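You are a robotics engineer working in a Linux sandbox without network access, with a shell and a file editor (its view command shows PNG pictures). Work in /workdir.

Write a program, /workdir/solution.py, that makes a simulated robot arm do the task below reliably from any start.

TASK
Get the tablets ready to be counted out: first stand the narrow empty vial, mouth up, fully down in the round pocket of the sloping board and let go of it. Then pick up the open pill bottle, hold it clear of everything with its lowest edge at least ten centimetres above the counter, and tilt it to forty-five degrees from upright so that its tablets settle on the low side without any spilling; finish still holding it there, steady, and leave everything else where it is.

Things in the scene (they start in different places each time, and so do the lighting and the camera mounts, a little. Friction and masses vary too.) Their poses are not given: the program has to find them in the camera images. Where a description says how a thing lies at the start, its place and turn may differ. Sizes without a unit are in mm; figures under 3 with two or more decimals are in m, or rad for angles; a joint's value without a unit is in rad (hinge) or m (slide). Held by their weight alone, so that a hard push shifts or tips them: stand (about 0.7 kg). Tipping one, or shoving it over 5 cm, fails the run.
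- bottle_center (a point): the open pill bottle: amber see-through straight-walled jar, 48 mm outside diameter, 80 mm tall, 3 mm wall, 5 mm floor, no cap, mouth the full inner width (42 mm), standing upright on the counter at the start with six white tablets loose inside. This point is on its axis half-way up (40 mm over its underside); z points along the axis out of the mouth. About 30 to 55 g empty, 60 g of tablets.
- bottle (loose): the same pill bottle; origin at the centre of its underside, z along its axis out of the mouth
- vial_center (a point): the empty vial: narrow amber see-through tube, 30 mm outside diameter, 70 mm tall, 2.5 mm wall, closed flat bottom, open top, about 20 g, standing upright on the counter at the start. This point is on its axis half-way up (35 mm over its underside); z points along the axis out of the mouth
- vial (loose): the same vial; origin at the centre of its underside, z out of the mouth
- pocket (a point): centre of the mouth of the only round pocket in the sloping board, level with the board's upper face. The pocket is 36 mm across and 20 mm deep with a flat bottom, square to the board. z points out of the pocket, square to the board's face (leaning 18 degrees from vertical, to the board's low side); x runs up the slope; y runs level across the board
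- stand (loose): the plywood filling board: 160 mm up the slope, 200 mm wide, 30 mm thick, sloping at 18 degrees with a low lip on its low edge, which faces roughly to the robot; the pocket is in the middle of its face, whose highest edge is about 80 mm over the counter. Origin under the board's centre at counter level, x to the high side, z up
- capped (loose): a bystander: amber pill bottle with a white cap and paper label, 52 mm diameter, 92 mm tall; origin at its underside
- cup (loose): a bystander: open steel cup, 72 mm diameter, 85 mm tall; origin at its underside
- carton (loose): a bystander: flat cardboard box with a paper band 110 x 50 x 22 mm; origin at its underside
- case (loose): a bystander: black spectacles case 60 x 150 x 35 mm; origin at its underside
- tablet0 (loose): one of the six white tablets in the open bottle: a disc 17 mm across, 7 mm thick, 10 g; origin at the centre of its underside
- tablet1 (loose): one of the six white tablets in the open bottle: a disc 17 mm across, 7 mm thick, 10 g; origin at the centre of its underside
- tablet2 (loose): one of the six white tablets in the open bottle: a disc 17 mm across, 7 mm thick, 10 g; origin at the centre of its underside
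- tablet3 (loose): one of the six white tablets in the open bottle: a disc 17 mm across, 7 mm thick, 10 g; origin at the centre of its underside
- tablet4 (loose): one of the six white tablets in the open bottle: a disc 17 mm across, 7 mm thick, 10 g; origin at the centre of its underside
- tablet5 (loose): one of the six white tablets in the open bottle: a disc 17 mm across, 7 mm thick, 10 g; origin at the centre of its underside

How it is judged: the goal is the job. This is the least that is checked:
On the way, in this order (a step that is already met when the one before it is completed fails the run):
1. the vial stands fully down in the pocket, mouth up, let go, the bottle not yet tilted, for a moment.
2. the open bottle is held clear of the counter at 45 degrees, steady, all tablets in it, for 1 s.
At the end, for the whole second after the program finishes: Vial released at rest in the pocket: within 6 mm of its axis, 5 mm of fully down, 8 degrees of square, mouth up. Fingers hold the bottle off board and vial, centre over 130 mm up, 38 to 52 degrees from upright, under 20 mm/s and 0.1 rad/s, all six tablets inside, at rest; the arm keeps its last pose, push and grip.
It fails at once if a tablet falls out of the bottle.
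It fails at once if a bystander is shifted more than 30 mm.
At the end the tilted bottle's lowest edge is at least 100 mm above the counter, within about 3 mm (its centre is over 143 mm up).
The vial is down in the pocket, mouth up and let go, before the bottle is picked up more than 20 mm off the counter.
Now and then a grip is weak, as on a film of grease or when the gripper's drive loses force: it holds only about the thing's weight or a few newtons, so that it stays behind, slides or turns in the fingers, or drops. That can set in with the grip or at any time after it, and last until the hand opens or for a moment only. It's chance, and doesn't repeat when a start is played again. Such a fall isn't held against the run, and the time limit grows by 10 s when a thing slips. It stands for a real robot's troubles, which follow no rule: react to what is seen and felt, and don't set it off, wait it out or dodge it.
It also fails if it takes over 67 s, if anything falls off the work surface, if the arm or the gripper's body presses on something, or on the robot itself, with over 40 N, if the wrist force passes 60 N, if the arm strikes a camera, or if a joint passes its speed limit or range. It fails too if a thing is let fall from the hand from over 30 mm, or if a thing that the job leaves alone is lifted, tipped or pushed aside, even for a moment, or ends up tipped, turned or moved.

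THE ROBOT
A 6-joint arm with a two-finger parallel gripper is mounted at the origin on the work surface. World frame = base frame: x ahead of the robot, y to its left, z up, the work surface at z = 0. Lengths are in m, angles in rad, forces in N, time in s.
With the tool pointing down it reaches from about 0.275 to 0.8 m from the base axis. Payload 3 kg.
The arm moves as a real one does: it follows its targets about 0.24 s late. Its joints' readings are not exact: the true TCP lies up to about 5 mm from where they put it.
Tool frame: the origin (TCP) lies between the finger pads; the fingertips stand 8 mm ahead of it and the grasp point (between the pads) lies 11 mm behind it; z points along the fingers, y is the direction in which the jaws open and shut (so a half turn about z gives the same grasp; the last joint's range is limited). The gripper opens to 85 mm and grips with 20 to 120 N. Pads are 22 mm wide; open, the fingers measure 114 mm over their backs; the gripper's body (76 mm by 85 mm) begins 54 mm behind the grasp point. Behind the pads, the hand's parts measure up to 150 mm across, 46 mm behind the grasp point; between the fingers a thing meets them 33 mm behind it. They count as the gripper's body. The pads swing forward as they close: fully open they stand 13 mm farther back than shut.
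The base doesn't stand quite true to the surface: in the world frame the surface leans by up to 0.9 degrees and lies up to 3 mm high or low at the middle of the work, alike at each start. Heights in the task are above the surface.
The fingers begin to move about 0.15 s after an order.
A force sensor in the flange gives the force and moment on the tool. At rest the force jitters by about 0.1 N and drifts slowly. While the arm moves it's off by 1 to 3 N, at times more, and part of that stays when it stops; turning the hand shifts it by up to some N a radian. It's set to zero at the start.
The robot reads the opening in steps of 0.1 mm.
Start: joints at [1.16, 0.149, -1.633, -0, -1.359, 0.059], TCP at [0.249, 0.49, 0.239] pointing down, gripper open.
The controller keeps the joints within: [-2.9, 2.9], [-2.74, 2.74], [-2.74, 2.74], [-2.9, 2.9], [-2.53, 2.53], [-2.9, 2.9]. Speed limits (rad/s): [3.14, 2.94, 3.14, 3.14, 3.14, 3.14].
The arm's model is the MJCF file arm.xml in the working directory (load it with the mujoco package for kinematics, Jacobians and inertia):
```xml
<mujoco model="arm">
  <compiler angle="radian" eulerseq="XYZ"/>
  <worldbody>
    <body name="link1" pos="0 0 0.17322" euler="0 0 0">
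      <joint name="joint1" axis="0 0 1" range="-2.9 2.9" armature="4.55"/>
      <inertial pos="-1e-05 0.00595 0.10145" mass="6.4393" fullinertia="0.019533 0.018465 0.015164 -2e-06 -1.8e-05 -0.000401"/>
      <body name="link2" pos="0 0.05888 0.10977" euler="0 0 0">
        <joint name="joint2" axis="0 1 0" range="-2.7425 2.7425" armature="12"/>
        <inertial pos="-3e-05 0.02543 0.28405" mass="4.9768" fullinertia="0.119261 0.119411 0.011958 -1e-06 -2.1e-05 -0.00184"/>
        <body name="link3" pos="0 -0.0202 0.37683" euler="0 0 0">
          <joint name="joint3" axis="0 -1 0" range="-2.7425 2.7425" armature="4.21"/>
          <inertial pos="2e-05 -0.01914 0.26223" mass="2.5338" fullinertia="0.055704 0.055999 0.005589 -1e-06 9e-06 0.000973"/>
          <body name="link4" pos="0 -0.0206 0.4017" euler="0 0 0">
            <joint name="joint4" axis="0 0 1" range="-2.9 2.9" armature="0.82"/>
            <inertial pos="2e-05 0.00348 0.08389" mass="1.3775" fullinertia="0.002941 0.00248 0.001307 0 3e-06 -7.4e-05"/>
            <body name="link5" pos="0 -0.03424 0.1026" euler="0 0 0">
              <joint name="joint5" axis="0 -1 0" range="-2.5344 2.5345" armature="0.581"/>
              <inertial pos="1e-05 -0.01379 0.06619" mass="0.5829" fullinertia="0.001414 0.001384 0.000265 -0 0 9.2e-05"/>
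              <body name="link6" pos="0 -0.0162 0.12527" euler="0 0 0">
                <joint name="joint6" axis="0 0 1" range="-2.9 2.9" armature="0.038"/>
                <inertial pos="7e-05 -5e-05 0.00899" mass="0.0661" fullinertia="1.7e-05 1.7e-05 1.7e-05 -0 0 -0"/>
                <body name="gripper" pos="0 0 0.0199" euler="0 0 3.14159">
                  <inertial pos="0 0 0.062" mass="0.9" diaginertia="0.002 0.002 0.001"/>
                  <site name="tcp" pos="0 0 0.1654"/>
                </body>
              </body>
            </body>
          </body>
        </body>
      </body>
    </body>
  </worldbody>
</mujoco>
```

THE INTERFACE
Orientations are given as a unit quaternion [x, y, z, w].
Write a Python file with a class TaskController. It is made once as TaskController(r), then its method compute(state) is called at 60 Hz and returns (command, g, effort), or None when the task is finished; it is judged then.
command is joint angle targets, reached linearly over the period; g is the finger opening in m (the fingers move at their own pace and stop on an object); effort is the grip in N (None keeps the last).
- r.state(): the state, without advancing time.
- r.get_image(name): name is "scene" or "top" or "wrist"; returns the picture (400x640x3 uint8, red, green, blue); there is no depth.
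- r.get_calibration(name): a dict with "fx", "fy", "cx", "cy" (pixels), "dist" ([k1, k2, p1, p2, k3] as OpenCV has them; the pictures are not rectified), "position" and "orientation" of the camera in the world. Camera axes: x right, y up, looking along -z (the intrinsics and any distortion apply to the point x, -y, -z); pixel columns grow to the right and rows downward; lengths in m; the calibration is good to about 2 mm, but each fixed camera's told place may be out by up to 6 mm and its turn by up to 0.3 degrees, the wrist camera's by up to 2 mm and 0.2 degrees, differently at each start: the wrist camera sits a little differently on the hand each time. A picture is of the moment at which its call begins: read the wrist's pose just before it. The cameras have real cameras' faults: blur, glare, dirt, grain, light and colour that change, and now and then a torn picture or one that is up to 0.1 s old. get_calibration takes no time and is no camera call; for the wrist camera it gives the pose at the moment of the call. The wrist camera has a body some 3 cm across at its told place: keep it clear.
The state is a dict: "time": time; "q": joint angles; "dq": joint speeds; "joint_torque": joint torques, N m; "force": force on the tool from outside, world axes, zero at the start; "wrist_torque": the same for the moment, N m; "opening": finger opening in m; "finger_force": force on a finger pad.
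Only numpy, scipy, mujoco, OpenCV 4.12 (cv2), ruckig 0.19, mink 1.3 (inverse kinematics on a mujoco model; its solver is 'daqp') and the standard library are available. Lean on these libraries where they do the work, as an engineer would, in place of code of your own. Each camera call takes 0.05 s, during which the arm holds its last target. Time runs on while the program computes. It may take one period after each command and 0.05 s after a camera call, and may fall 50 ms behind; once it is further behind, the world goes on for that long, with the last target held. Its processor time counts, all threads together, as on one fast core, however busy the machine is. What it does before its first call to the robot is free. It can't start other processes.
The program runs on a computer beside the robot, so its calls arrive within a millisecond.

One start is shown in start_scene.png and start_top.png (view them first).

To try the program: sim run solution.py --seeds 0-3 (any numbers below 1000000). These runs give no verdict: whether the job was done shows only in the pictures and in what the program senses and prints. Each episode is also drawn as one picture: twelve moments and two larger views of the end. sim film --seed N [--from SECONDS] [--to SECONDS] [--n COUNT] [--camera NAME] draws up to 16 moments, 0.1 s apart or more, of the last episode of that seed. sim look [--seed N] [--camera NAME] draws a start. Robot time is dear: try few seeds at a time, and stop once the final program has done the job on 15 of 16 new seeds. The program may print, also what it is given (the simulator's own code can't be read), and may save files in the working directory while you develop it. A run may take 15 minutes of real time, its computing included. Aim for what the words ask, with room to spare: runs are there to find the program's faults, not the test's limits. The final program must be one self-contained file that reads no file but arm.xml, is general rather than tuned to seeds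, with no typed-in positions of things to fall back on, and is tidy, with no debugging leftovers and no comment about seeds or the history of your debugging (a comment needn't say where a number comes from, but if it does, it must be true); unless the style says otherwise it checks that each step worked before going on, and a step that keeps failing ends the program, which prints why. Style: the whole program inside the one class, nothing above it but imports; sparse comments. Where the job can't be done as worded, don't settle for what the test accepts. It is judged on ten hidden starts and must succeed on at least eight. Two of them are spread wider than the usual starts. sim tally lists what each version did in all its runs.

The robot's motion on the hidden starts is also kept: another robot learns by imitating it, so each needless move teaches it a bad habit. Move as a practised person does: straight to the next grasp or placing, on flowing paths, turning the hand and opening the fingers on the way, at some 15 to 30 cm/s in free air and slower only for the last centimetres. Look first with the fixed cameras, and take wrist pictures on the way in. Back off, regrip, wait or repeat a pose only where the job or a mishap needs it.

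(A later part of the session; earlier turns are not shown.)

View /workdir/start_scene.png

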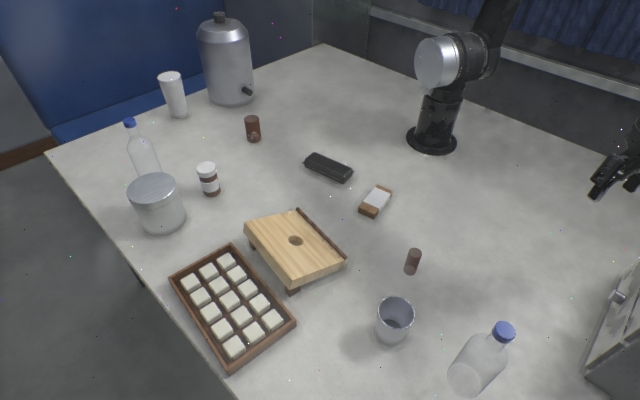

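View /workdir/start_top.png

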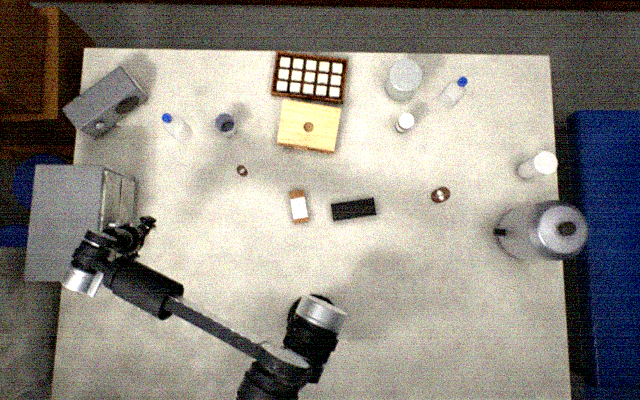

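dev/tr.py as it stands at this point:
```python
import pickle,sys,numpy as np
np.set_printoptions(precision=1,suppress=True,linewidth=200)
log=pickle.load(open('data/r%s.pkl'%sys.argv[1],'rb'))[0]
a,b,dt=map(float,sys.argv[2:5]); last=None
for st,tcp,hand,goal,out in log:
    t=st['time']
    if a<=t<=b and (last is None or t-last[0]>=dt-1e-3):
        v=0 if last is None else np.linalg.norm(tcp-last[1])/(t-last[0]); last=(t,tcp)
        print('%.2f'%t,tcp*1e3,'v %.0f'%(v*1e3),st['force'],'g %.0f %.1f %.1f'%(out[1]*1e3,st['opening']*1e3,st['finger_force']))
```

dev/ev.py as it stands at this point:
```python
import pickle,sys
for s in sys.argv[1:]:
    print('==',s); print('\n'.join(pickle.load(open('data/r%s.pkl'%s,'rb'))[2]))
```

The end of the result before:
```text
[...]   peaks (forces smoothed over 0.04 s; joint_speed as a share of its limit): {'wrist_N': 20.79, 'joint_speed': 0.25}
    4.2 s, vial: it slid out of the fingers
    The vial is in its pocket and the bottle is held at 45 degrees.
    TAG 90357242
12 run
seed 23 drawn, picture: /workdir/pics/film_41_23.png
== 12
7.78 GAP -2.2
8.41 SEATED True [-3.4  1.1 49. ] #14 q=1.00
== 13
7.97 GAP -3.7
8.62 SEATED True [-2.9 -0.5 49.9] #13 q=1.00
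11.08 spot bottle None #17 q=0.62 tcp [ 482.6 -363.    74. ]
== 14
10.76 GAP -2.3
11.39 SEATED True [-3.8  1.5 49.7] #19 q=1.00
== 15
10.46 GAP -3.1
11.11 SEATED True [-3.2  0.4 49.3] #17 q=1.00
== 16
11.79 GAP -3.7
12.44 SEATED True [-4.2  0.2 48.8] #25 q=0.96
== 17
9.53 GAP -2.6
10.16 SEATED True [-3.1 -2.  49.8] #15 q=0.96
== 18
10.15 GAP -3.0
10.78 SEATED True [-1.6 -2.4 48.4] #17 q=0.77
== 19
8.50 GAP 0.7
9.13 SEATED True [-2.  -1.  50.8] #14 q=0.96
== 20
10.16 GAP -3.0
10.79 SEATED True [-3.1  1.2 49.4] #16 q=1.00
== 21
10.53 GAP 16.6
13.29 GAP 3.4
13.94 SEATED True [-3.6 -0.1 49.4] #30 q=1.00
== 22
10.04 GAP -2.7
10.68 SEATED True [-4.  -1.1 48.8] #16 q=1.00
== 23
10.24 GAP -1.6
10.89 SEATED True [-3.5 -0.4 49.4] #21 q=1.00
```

```bash
cd /workdir; python dev/ev.py 21 | sed -n '1,50p'; python dev/tr.py 21 9 14 .1; python dev/ev.py 16 | head -24; python dev/tr.py 16 3 7 .066;  python dev/ev.py 23 | head -20; python dev/tr.py 23 3 4.6 .066; python dev/tr.py 12 6.8 8.2 .05
```

```bash
cd /workdir; cat > dev/fr.py <<'E'
import pickle,cv2,numpy as np,sys
fr=pickle.load(open('data/r%s.pkl'%sys.argv[1],'rb'))[1]
ims=[]
for i in map(int,sys.argv[2:]):
    im=cv2.resize(fr[i][2][110:380,185:455],None,fx=1.6,fy=1.6,interpolation=cv2.INTER_CUBIC); cv2.putText(im,'%d %.2f'%(i,fr[i][0]),(5,15),0,.5,(255,255,0),1); ims.append(im)
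while len(ims)%4: ims.append(ims[0]*0)
cv2.imwrite('pics/fr.png',np.vstack([np.hstack(ims[i:i+4]) for i in range(0,len(ims),4)])[...,::-1])
E
python dev/fr.py 21 6 8 12 15 18 19 20 22 25 28 29 30
```

View /workdir/pics/fr.png

```text
== 21
3.91 spot vial [ 454.1 -295.    23.2] #2 q=0.89,0.97,1.00 tcp [ 449.3 -247.9  168.8]
4.11 spot vial [ 453.  -294.    20.8] #3 q=1.00 tcp [ 456.5 -277.7  146. ]
4.31 spot vial [ 454.5 -296.2   16.4] #4 q=1.00 tcp [ 461.5 -289.9  116.7]
4.51 spot vial [ 453.6 -293.9   23.4] #5 q=0.98 tcp [ 457.7 -293.6   78.8]
4.71 spot vial [ 454.  -294.    24.4] #6 q=1.00 tcp [ 456.2 -295.6   48.8]
4.96 close
5.34 closed [-0.3 -0.7  7.5  0.9]
5.72 held [-0.5  0.   7.4  1.3] #7 q=0.96
5.88 held [-0.7  0.4  7.4  1.7] #8 q=0.96
6.29 held [-0.7  0.6  7.3  2. ] #9 q=0.96
6.71 held [-0.7  0.6  7.3  2.3] #10 q=0.96
7.14 held [-0.7  0.7  7.3  2.6] #11 q=1.00
7.58 held [-0.7  0.7  7.2  2.8] #12 q=1.00
7.99 held [-0.6  0.7  7.2  3.1] #13 q=1.00
7.99 board [666.5 103.6  51.2] #13 q=0.94,0.93 off [ -5.2 -25.5  68.9]
8.16 held [-0.6  0.7  7.1  3.4] #14 q=0.96
8.16 board [666.8 103.5  51.3] #14 q=0.92,0.90 off [-3.  -3.9 52.1]
8.34 held [-0.5  0.8  7.1  3.7] #15 q=0.93
8.34 board [666.9 103.6  51.4] #15 q=0.85,0.86 off [-3.2  1.4 29.1]
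8.51 held [-0.3  0.7  6.8  3.9] #16 q=1.00
8.51 board [667.  103.6  51.4] #16 q=0.92,0.86 off [-2.9  4.  16.3]
8.68 held [-0.1  0.7  6.6  4.1] #17 q=0.89
8.68 board [667.1 103.6  51.4] #17 q=0.94,0.83 off [-0.7  2.3 12.4]
8.86 held [-0.2  0.7  6.6  4.4] #18 q=0.81
8.86 board [667.  103.4  51.5] #18 q=0.92,0.81 off [ 0.9  1.2 11.6]
9.03 held [-0.2  0.7  6.6  4.4] #19 q=0.74,0.76
9.03 board [666.9 103.6  51.5] #19 q=0.90,0.82 off [ 1.5  1.  11.1]
9.19 held [  2.5   0.4   5.8 -87.5] #20 q=0.67,0.84
9.19 board [666.8 103.6  51.4] #20 q=0.92,0.82 off [ 8.3  1.  12. ]
9.38 held [  2.3   0.4   6.  -87.6] #21 q=0.81
9.38 board [667.  103.5  51.5] #21 q=0.90,0.82 off [ 8.5  0.8 11.8]
9.54 held [  2.3   0.4   6.  -87.6] #22 q=0.67,0.81
9.54 board [666.9 103.7  51.4] #22 q=0.92,0.85 off [ 5.5 -0.1 10. ]
9.71 held [  2.3   0.4   6.  -87.6] #23 q=0.52,0.59
9.71 board [667.  103.7  51.4] #23 q=0.94,0.82 off [ 1.  -1.3  9. ]
9.84 lower
10.53 GAP 16.6
11.32 held [ 2.9  0.9  1.7 69.9] #24 q=0.59,1.00
11.32 board [666.8 103.8  51.5] #24 q=0.96,0.90 off [-2.9 -2.2 28.3]
11.49 held [ 2.9  0.9  1.7 69.8] #25 q=1.00
11.49 board [666.8 103.8  51.5] #25 q=0.94,0.89 off [-4.  -1.1 28.9]
11.66 held [ 2.9  0.9  1.8 69.7] #26 q=1.00
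11.66 board [666.9 103.8  51.5] #26 q=0.92,0.88 off [-6.5 -0.8 27.1]
11.84 held [ 2.9  0.9  1.8 69.6] #27 q=0.96
11.84 board [666.9 103.7  51.4] #27 q=0.96,0.88 off [-5.5 -0.6 16.7]
12.01 held [ 2.9  0.9  1.8 69.5] #28 q=0.96
12.01 board [667.  103.5  51.5] #28 q=0.92,0.86 off [-4.4 -1.1 10.8]
12.18 held [ 2.9  0.9  1.8 69.5] #29 q=0.68,0.64
12.18 board [667.  103.5  51.5] #29 q=0.90,0.83 off [-3.  -0.4  9.8]
9.01 [653.1 108.4 102.2] v 0 [ 0.8 -0.4 -0.1] g 0 28.5 26.6
9.11 [653.4 108.1 102.3] v 4 [ 0.5 -0.8 -0. ] g 0 28.5 26.6
9.26 [653.9 107.8 102.4] v 4 [ 0.7 -0.4  0.2] g 0 28.5 26.6
9.36 [653.9 107.7 102.4] v 1 [ 1.2 -1.  -0. ] g 0 28.5 26.6
9.46 [653.9 107.6 102.3] v 2 [ 0.9 -0.9  0.7] g 0 28.5 26.6
9.61 [649.  106.8  97.8] v 45 [ 0.8 -1.3 -0.6] g 0 28.5 26.6
9.71 [649.3 107.   98.3] v 6 [ 1.4 -1.1  0.3] g 0 28.5 26.6
9.81 [650.6 107.4  99.2] v 16 [ 0.1 -0.7 -0.5] g 0 28.5 26.6
9.91 [650.5 107.4  99. ] v 3 [ 0.8 -1.1 -0.5] g 0 28.5 26.6
10.01 [650.  107.6  98.9] v 5 [ 0.9 -1.  -0.1] g 0 28.5 26.6
10.11 [650.  107.8  98.9] v 2 [ 0.8 -0.8  0.2] g 0 28.5 26.6
10.21 [650.3 107.8  97.9] v 10 [ 1.  -1.2  0.4] g 0 28.5 26.6
10.31 [650.1 107.3  95.1] v 29 [ 1.4 -1.2 -0.2] g 0 28.5 26.6
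10.41 [651.  107.   91.2] v 40 [ 0.2 -0.9  0.9] g 0 28.5 26.6
10.51 [653.  107.   87.2] v 45 [ 0.5 -1.9 -0. ] g 0 28.5 26.6
10.61 [655.5 107.3  85.8] v 29 [-5.1 -0.1 18.6] g 0 28.5 28.8
10.71 [656.1 107.3  84.8] v 11 [ 1.9 -1.6  0.9] g 0 28.5 26.5
10.81 [656.1 107.3  84.8] v 0 [ 2.4 -1.3  0.5] g 0 28.5 26.5
10.91 [654.8 106.7  88.6] v 40 [ 0.6 -0.7 -0.5] g 0 28.5 26.5
11.01 [652.1 105.6  96.8] v 87 [-0.1 -0.8 -0. ] g 0 28.5 26.5
11.11 [649.9 105.1 105.4] v 89 [ 0.7 -1.6  0.5] g 0 28.5 26.5
11.21 [648.4 105.5 110.9] v 58 [ 0.6 -0.9  0.2] g 0 28.5 26.5
11.31 [647.2 106.8 113. ] v 27 [ 1.2 -0.9 -0.2] g 0 28.5 26.5
11.41 [646.3 107.8 113.3] v 14 [ 1.1 -0.9 -0.2] g 0 28.5 26.5
11.56 [645.7 108.6 113.1] v 7 [ 1.5 -1.2  0.2] g 0 28.5 26.5
11.66 [644.3 109.1 110.9] v 27 [ 0.8 -1.5  0.1] g 0 28.5 26.5
11.76 [646.2 109.6 105.6] v 56 [ 1.  -0.9  0.1] g 0 28.5 26.5
11.91 [647.3 108.3  97.9] v 53 [ 0.7 -1.  -0. ] g 0 28.5 26.5
12.01 [647.5 108.1  95. ] v 29 [ 1.  -0.9  0.2] g 0 28.5 26.5
12.11 [647.5 108.3  93.9] v 12 [ 0.8 -1.   0.6] g 0 28.5 26.5
12.24 [649.2 108.5  94.5] v 13 [ 0.7 -0.7  0.8] g 0 28.5 26.5
12.34 [649.9 108.5  94.8] v 8 [ 0.3 -1.2 -0. ] g 0 28.5 26.5
12.44 [650.2 108.4  94.8] v 3 [ 0.5 -1.   0.3] g 0 28.5 26.5
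12.54 [650.5 108.3  94.8] v 3 [ 1.  -1.   0.3] g 0 28.5 26.5
12.64 [651.5 108.5  95.1] v 11 [ 0.3 -0.7  0. ] g 0 28.5 26.5
12.74 [652.8 109.   95. ] v 15 [ 0.3 -0.8  0.7] g 0 28.5 26.5
12.84 [653.2 109.2  90.4] v 47 [ 0.6 -1.6  0.7] g 0 28.5 26.5
12.94 [653.1 109.3  83.7] v 67 [ 0.5 -0.9  1.5] g 0 28.5 26.5
13.04 [653.3 109.4  77.5] v 62 [ 1.7 -2.2  1.4] g 0 28.5 26.5
13.14 [653.7 109.3  72.4] v 52 [ 2.2 -2.5  1.1] g 0 28.5 26.5
13.24 [655.4 108.5  69.4] v 34 [ 0.4 -1.3  0.3] g 0 28.5 26.5
13.34 [657.2 107.8  68.7] v 21 [-3.1 -0.2  7.1] g 60 28.5 27.5
13.44 [657.9 107.7  68.7] v 6 [-3.2 -0.3  8.7] g 60 28.5 27.6
13.54 [657.8 107.7  68.6] v 1 [ 1.3 -1.2  0.8] g 60 41.7 0.0
13.64 [657.8 107.7  68.6] v 0 [ 1.  -1.3  0.9] g 60 56.5 0.0
13.74 [657.8 107.7  68.6] v 0 [ 0.8 -1.   0.6] g 60 59.9 0.0
13.84 [657.8 107.7  68.6] v 0 [ 0.7 -1.  -0.2] g 60 60.1 0.0
13.94 [656.9 106.7  72.7] v 43 [ 1.6 -0.6 -0.3] g 78 60.1 0.0
== 16
2.39 spot vial [558.5 211.4  30.2] #2 q=0.53,1.00,1.00 tcp [529.4 244.2 172.3]
2.59 spot vial [557.8 212.1  30.5] #3 q=1.00 tcp [554.2 223.2 146.5]
2.79 spot vial [558.1 212.3  31.6] #4 q=1.00 tcp [564.5 217.8 115.9]
2.99 spot vial [558.5 212.5  32.5] #5 q=1.00 tcp [561.8 214.5  81.4]
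3.29 close
3.66 closed [-0.3  0.1  7.7  0.8]
4.04 held [-0.4  0.3  7.5  0.7] #6 q=1.00
4.19 held [ 0.3  0.4  7.1 -0. ] #7 q=1.00
5.04 spot vial [549.9 208.7  31.3] #8 q=1.00 tcp [558.1 211.2 140.9]
5.24 spot vial [549.8 208.6  31.1] #9 q=1.00 tcp [558.2 211.2 141.6]
5.44 spot vial [549.7 208.6  30.9] #10 q=1.00 tcp [558.3 211.3 141.6]
5.64 spot vial [549.8 208.6  31.3] #11 q=1.00 tcp [560.1 212.1 128.9]
5.84 spot vial [550.1 208.7  31.8] #12 q=1.00 tcp [555.1 209.8  94.4]
6.04 spot vial [550.3 208.9  32.4] #13 q=1.00 tcp [552.3 208.6  63.1]
6.26 close
6.64 closed [-0.3 -1.   7.6  0.9]
7.03 held [-0.4 -0.3  7.4  0.8] #14 q=1.00
7.17 held [-0.5  0.1  7.4  1. ] #15 q=1.00
7.59 held [-0.5  0.3  7.2  1. ] #16 q=1.00
8.03 held [-0.5  0.4  7.2  0.9] #17 q=1.00
8.44 held [-0.5  0.5  7.1  0.8] #18 q=0.93
8.79 held [-0.5  0.5  6.9  0.6] #19 q=1.00
8.79 board [ 573.  -105.1   48. ] #19 q=0.90,0.89 off [ 0.3 26.4 68.4]
3.06 [561.3 214.1  70.9] v 0 [-2.4  0.4  0.6] g 60 60.1 0.0
3.12 [560.4 213.6  61.1] v 148 [-2.1  0.7  0.1] g 60 60.1 0.0
3.19 [559.5 213.1  53. ] v 122 [-2.9  0.1  0.1] g 60 60.1 0.0
3.26 [558.9 212.8  47.3] v 86 [-2.1  0.5 -0.2] g 60 60.1 0.0
3.33 [558.7 212.7  43.9] v 51 [-2.3  0.8 -0.2] g 0 60.1 0.0
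3.39 [558.7 212.7  42.1] v 26 [-2.   0.6  0. ] g 0 60.1 0.0
3.46 [558.8 212.7  41.3] v 13 [-1.9  0.5 -0. ] g 0 58.6 0.0
3.52 [558.9 212.7  40.8] v 7 [-2.2  0.6  0.2] g 0 49.3 0.0
3.59 [558.8 212.7  40.5] v 5 [-1.9  0.6  0.2] g 0 39.3 0.0
3.66 [558.8 212.7  40.2] v 4 [-3.5  0.4 12.4] g 0 29.4 18.5
3.73 [558.9 212.7  40.3] v 2 [-1.6  0.1  9.2] g 0 29.2 25.1
3.79 [558.9 212.7  40.3] v 0 [-1.2  0.   9.2] g 0 29.2 25.1
3.86 [558.9 212.7  40.3] v 0 [-1.7 -0.1  9.6] g 0 29.2 25.1
3.92 [558.9 212.7  40.3] v 0 [-1.6 -0.2  9.7] g 0 29.2 25.1
3.99 [558.7 212.7  40.2] v 3 [-2.4  0.2  2.9] g 0 28.3 33.0
4.11 [556.  211.5  43.3] v 37 [-2.   0.3 -1.2] g 0 28.7 2.5
4.17 [553.7 210.4  50.7] v 116 [-2.5 -0.8 -1.6] g 0 28.7 1.3
4.26 [554.5 210.8  65.9] v 183 [-2.9  0.8 -0.3] g 0 28.7 0.6
4.33 [556.1 211.5  80.4] v 219 [-1.1  0.5  0.3] g 0 28.1 0.0
4.39 [556.8 211.8  94.3] v 209 [-2.8  0.7 -0.2] g 60 17.7 0.0
4.46 [556.9 211.9 107.9] v 204 [-2.9  0.3  0.4] g 60 6.9 0.0
4.53 [557.  211.9 120. ] v 182 [-1.9 -0.1  0. ] g 60 0.1 0.0
4.59 [557.5 211.9 129. ] v 134 [-2.  -0.6  0.4] g 60 8.6 0.0
4.66 [558.  211.6 134.4] v 82 [-2.8  0.1  0.4] g 60 18.5 0.0
4.72 [558.  211.3 137.2] v 43 [-1.8  0.3  0.4] g 60 28.5 0.0
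4.79 [557.9 211.1 138.6] v 21 [-2.   0.2 -0.1] g 60 38.3 0.0
4.86 [557.8 211.1 139.5] v 13 [-1.6 -0.  -0.3] g 60 48.4 0.0
4.92 [557.9 211.1 140.1] v 9 [-2.2  0.1 -0.3] g 60 58.2 0.0
4.99 [558.  211.1 140.6] v 8 [-2.4  0.1 -0.8] g 60 59.9 0.0
5.11 [558.1 211.2 141.2] v 5 [-2.2  0.1 -0.5] g 60 60.1 0.0
5.17 [558.2 211.2 141.4] v 3 [-1.7  0.2  0.1] g 60 60.1 0.0
5.24 [558.2 211.2 141.6] v 2 [-2.3  0.5 -0.3] g 60 60.1 0.0
5.31 [558.2 211.2 141.6] v 0 [-2.   0.2 -0.3] g 60 60.1 0.0
5.38 [558.2 211.2 141.6] v 0 [-2.   0.4 -0.2] g 60 60.1 0.0
5.44 [558.3 211.3 141.6] v 0 [-2.6  0.3 -0.2] g 60 60.1 0.0
5.51 [559.9 212.  141.3] v 28 [-1.5  0.2  0.4] g 60 60.1 0.0
5.58 [561.2 212.6 137.4] v 62 [-1.6  0.7  1.3] g 60 60.1 0.0
5.64 [560.1 212.1 128.9] v 129 [-2.4  0.3  0.8] g 60 60.1 0.0
5.71 [558.2 211.2 117.7] v 172 [-1.8  0.2  0.4] g 60 60.1 0.0
5.78 [556.5 210.5 105.7] v 182 [-2.9 -0.1  0.5] g 60 60.1 0.0
5.84 [555.1 209.8  94.4] v 171 [-1.6  0.7 -0.4] g 60 60.1 0.0
5.91 [554.1 209.4  83.4] v 165 [-2.   0.1  0.8] g 60 60.1 0.0
5.97 [553.2 209.   72.8] v 161 [-2.3  1.4 -0.2] g 60 60.1 0.0
6.04 [552.3 208.6  63.1] v 145 [-2.2  0.9 -0.4] g 60 60.1 0.0
6.11 [551.5 208.3  54.9] v 124 [-2.7  0.5 -0. ] g 60 60.1 0.0
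6.17 [550.9 208.   48.6] v 95 [-2.3  0.1  0. ] g 60 60.1 0.0
6.24 [550.6 207.9  44.4] v 63 [-1.8  0.6 -0.2] g 60 60.1 0.0
6.31 [550.6 207.8  42.1] v 35 [-2.2  0.2 -0.2] g 0 60.1 0.0
6.38 [550.7 207.9  41.1] v 16 [-2.2 -0.1  0.5] g 0 60.1 0.0
6.44 [550.9 208.   40.6] v 8 [-2.6  0.3  0.3] g 0 56.4 0.0
6.51 [550.9 208.   40.3] v 4 [-2.3  0.2  0.1] g 0 46.8 0.0
6.58 [550.9 208.   40.1] v 3 [-2.5  0.4  0.1] g 0 36.8 0.0
6.64 [551. 208.  40.] v 1 [-1.   1.2  2.8] g 0 28.5 27.5
6.71 [551. 208.  40.] v 1 [-1.9  1.   5.6] g 0 28.5 27.9
6.78 [551.  207.9  40. ] v 0 [-1.7  0.9  5.7] g 0 28.5 28.0
6.84 [550.9 207.9  39.9] v 1 [-2.1  0.4  2.3] g 0 28.5 27.3
6.91 [550.9 207.9  39.9] v 0 [-2.2  0.2  1. ] g 0 28.5 27.2
6.97 [550.9 207.9  39.9] v 0 [-2.  -0.1  1.2] g 0 28.5 27.2
== 23
2.21 spot vial [553.8 304.1  30.3] #2 q=0.81,0.97,1.00 tcp [516.2 330.2 173. ]
2.41 spot vial [557.4 302.7  25.6] #3 q=1.00 tcp [543.8 313.9 146.4]
2.61 spot vial [552.9 305.   31.9] #4 q=1.00 tcp [555.8 310.4 115.7]
2.81 spot vial [553.  305.2  32.7] #5 q=1.00 tcp [557.4 306.   80.4]
3.11 close
3.49 closed [-0.4 -2.6  7.8  1. ]
3.88 held [1.4 0.9 5.6 0.5] #6 q=1.00
4.03 held [  5.7   1.   14.3 -74.8] #7 q=0.48,1.00
4.88 spot vial [553.8 304.4  33.3] #8 q=1.00 tcp [552.9 305.2 103.8]
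5.08 spot vial [553.9 304.4  33.5] #9 q=1.00 tcp [552.9 305.2 104. ]
5.28 spot vial [553.9 304.4  33.5] #10 q=1.00 tcp [552.9 305.2 104. ]
5.47 spot vial [553.8 304.3  33.3] #11 q=1.00 tcp [557.2 307.8  92.2]
5.67 spot vial [554.  304.5  34. ] #12 q=1.00 tcp [553.8 305.8  60.2]
5.89 close
6.28 closed [-0.3  1.2  7.6  0.7]
6.66 held [-0.2  1.   7.4  1. ] #13 q=1.00
6.81 held [-0.2  1.   7.4  1.3] #14 q=1.00
7.22 held [-0.2  1.   7.2  1.6] #15 q=1.00
7.64 held [-0.2  1.   7.2  1.7] #16 q=0.96
3.01 [555.9 303.8  51.5] v 0 [-0.2 -1.8 -0.2] g 60 60.1 0.0
3.08 [555.1 303.3  46.4] v 78 [ 0.2 -1.7  0.4] g 60 60.1 0.0
3.14 [554.7 303.1  43.6] v 43 [-0.7 -2.1 -0.1] g 0 60.1 0.0
3.21 [554.7 303.1  42.2] v 21 [-0.4 -2.   0.3] g 0 60.1 0.0
3.27 [554.7 303.1  41.5] v 11 [ 0.2 -1.9  0.2] g 0 58.6 0.0
3.34 [554.7 303.1  41. ] v 7 [ 0.1 -1.8  0.7] g 0 49.3 0.0
3.41 [554.7 303.1  40.6] v 6 [ 0.4 -1.8  0.7] g 0 39.3 0.0
3.48 [554.6 303.   40.4] v 4 [-1.4 -1.2 10.2] g 0 29.4 16.8
3.54 [554.7 303.1  40.5] v 2 [-0.  -1.9  9.2] g 0 29.2 25.4
3.61 [554.7 303.1  40.5] v 0 [-0.5 -2.   8.8] g 0 29.2 25.4
3.67 [554.6 303.1  40.4] v 2 [ 0.2 -2.1  0.7] g 0 28.3 34.0
3.74 [554.3 303.6  40.4] v 9 [-0.3 -2.   0.4] g 0 28.7 4.3
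3.81 [554.  304.2  40.4] v 11 [-0.1 -1.8  0.7] g 0 28.7 0.9
3.88 [553.2 304.3  40.5] v 13 [-0.1 -2.1 -0.5] g 0 28.7 0.7
3.94 [550.8 303.3  43.5] v 60 [-0.2 -2.1 -1.1] g 0 28.7 0.6
4.01 [548.7 302.2  50.9] v 115 [-1.3 -2.7 -1.1] g 0 28.7 0.4
4.09 [549.4 302.9  66. ] v 182 [-0.9 -1.8 -0.2] g 0 28.7 0.4
4.16 [550.8 303.8  80.6] v 221 [ 0.3 -2.7  1.2] g 0 28.3 0.0
4.22 [552.2 304.7  91.8] v 170 [-0.2 -1.   0.7] g 60 18.2 0.0
4.29 [553.  305.2  97.9] v 93 [-0.3 -2.2 -0.2] g 60 7.5 0.0
4.36 [552.9 305.2 100.4] v 37 [-0.5 -2.   0.3] g 60 0.3 0.0
4.42 [552.5 304.9 101.3] v 15 [-0.5 -2.4 -0.2] g 60 8.6 0.0
4.49 [552.4 304.9 101.8] v 8 [-0.1 -2.  -0.2] g 60 18.5 0.0
4.56 [552.4 304.9 102.3] v 8 [ 0.  -1.6 -0.3] g 60 28.5 0.0
6.81 [650.5 104.4  86.6] v 0 [0.5 1.1 0.9] g 0 29.5 24.8
6.86 [651.3 104.4  84.3] v 48 [0.3 1.4 0.1] g 0 29.5 24.8
6.91 [652.  104.4  82.2] v 45 [0.1 2.  0.4] g 0 29.5 24.8
6.96 [652.6 104.4  80.2] v 42 [0.8 1.9 0.1] g 0 29.5 24.8
7.01 [653.2 104.4  78.4] v 36 [0.8 1.8 0. ] g 0 29.5 24.8
7.06 [653.6 104.4  77. ] v 29 [ 0.8  1.5 -0.6] g 0 29.5 24.8
7.11 [653.9 104.4  76. ] v 22 [ 0.3  1.5 -0.2] g 0 29.5 24.8
7.16 [654.2 104.5  75.2] v 16 [-0.2  1.2 -0.4] g 0 29.5 24.8
7.21 [654.4 104.5  74.7] v 12 [-0.2  1.4  0.2] g 0 29.5 24.8
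7.26 [654.6 104.5  74.2] v 10 [-0.3  1.2 -0.1] g 0 29.5 24.8
7.31 [654.8 104.6  73.9] v 8 [-0.3  1.2  0. ] g 0 29.5 24.8
7.36 [654.9 104.6  73.5] v 8 [-0.6  1.2  0.4] g 0 29.5 24.8
7.41 [655.  104.6  73.1] v 8 [-0.   1.1  0.6] g 0 29.5 24.8
7.46 [655.  104.6  72.7] v 8 [-0.2  1.4  0.4] g 0 29.5 24.8
7.51 [655.1 104.7  72.3] v 8 [0.2 0.8 0.3] g 0 29.5 24.8
7.56 [655.1 104.7  71.9] v 8 [ 0.   0.9 -0.3] g 0 29.5 24.8
7.61 [655.2 104.7  71.6] v 8 [-0.1  0.8  0.1] g 0 29.5 24.8
7.66 [655.3 104.6  71.2] v 7 [0.2 0.9 0.2] g 0 29.5 24.8
7.71 [655.5 104.4  71. ] v 8 [0.  1.  0.3] g 0 29.5 24.8
7.76 [655.6 104.3  70.6] v 7 [-0.6  1.3  1.4] g 0 29.5 24.9
7.81 [655.7 104.3  70.6] v 4 [-3.9  2.2  8.6] g 60 29.5 25.5
7.86 [656.  104.3  70.6] v 4 [-2.6  0.8  5.3] g 60 29.5 25.2
7.91 [656.  104.3  70.6] v 1 [-2.7  0.6  5.5] g 60 29.5 25.3
7.96 [656.  104.3  70.5] v 2 [-0.8  0.8 -0.5] g 60 33.1 0.0
8.01 [656.  104.3  70.5] v 0 [0.  1.  0.5] g 60 40.3 0.0
8.06 [656.  104.3  70.5] v 0 [-0.1  0.7  0.5] g 60 47.7 0.0
8.11 [656.  104.3  70.5] v 0 [-0.1  1.1  0.4] g 60 55.1 0.0
8.16 [656.  104.3  70.5] v 0 [-0.2  1.2  0.3] g 60 59.8 0.0
```

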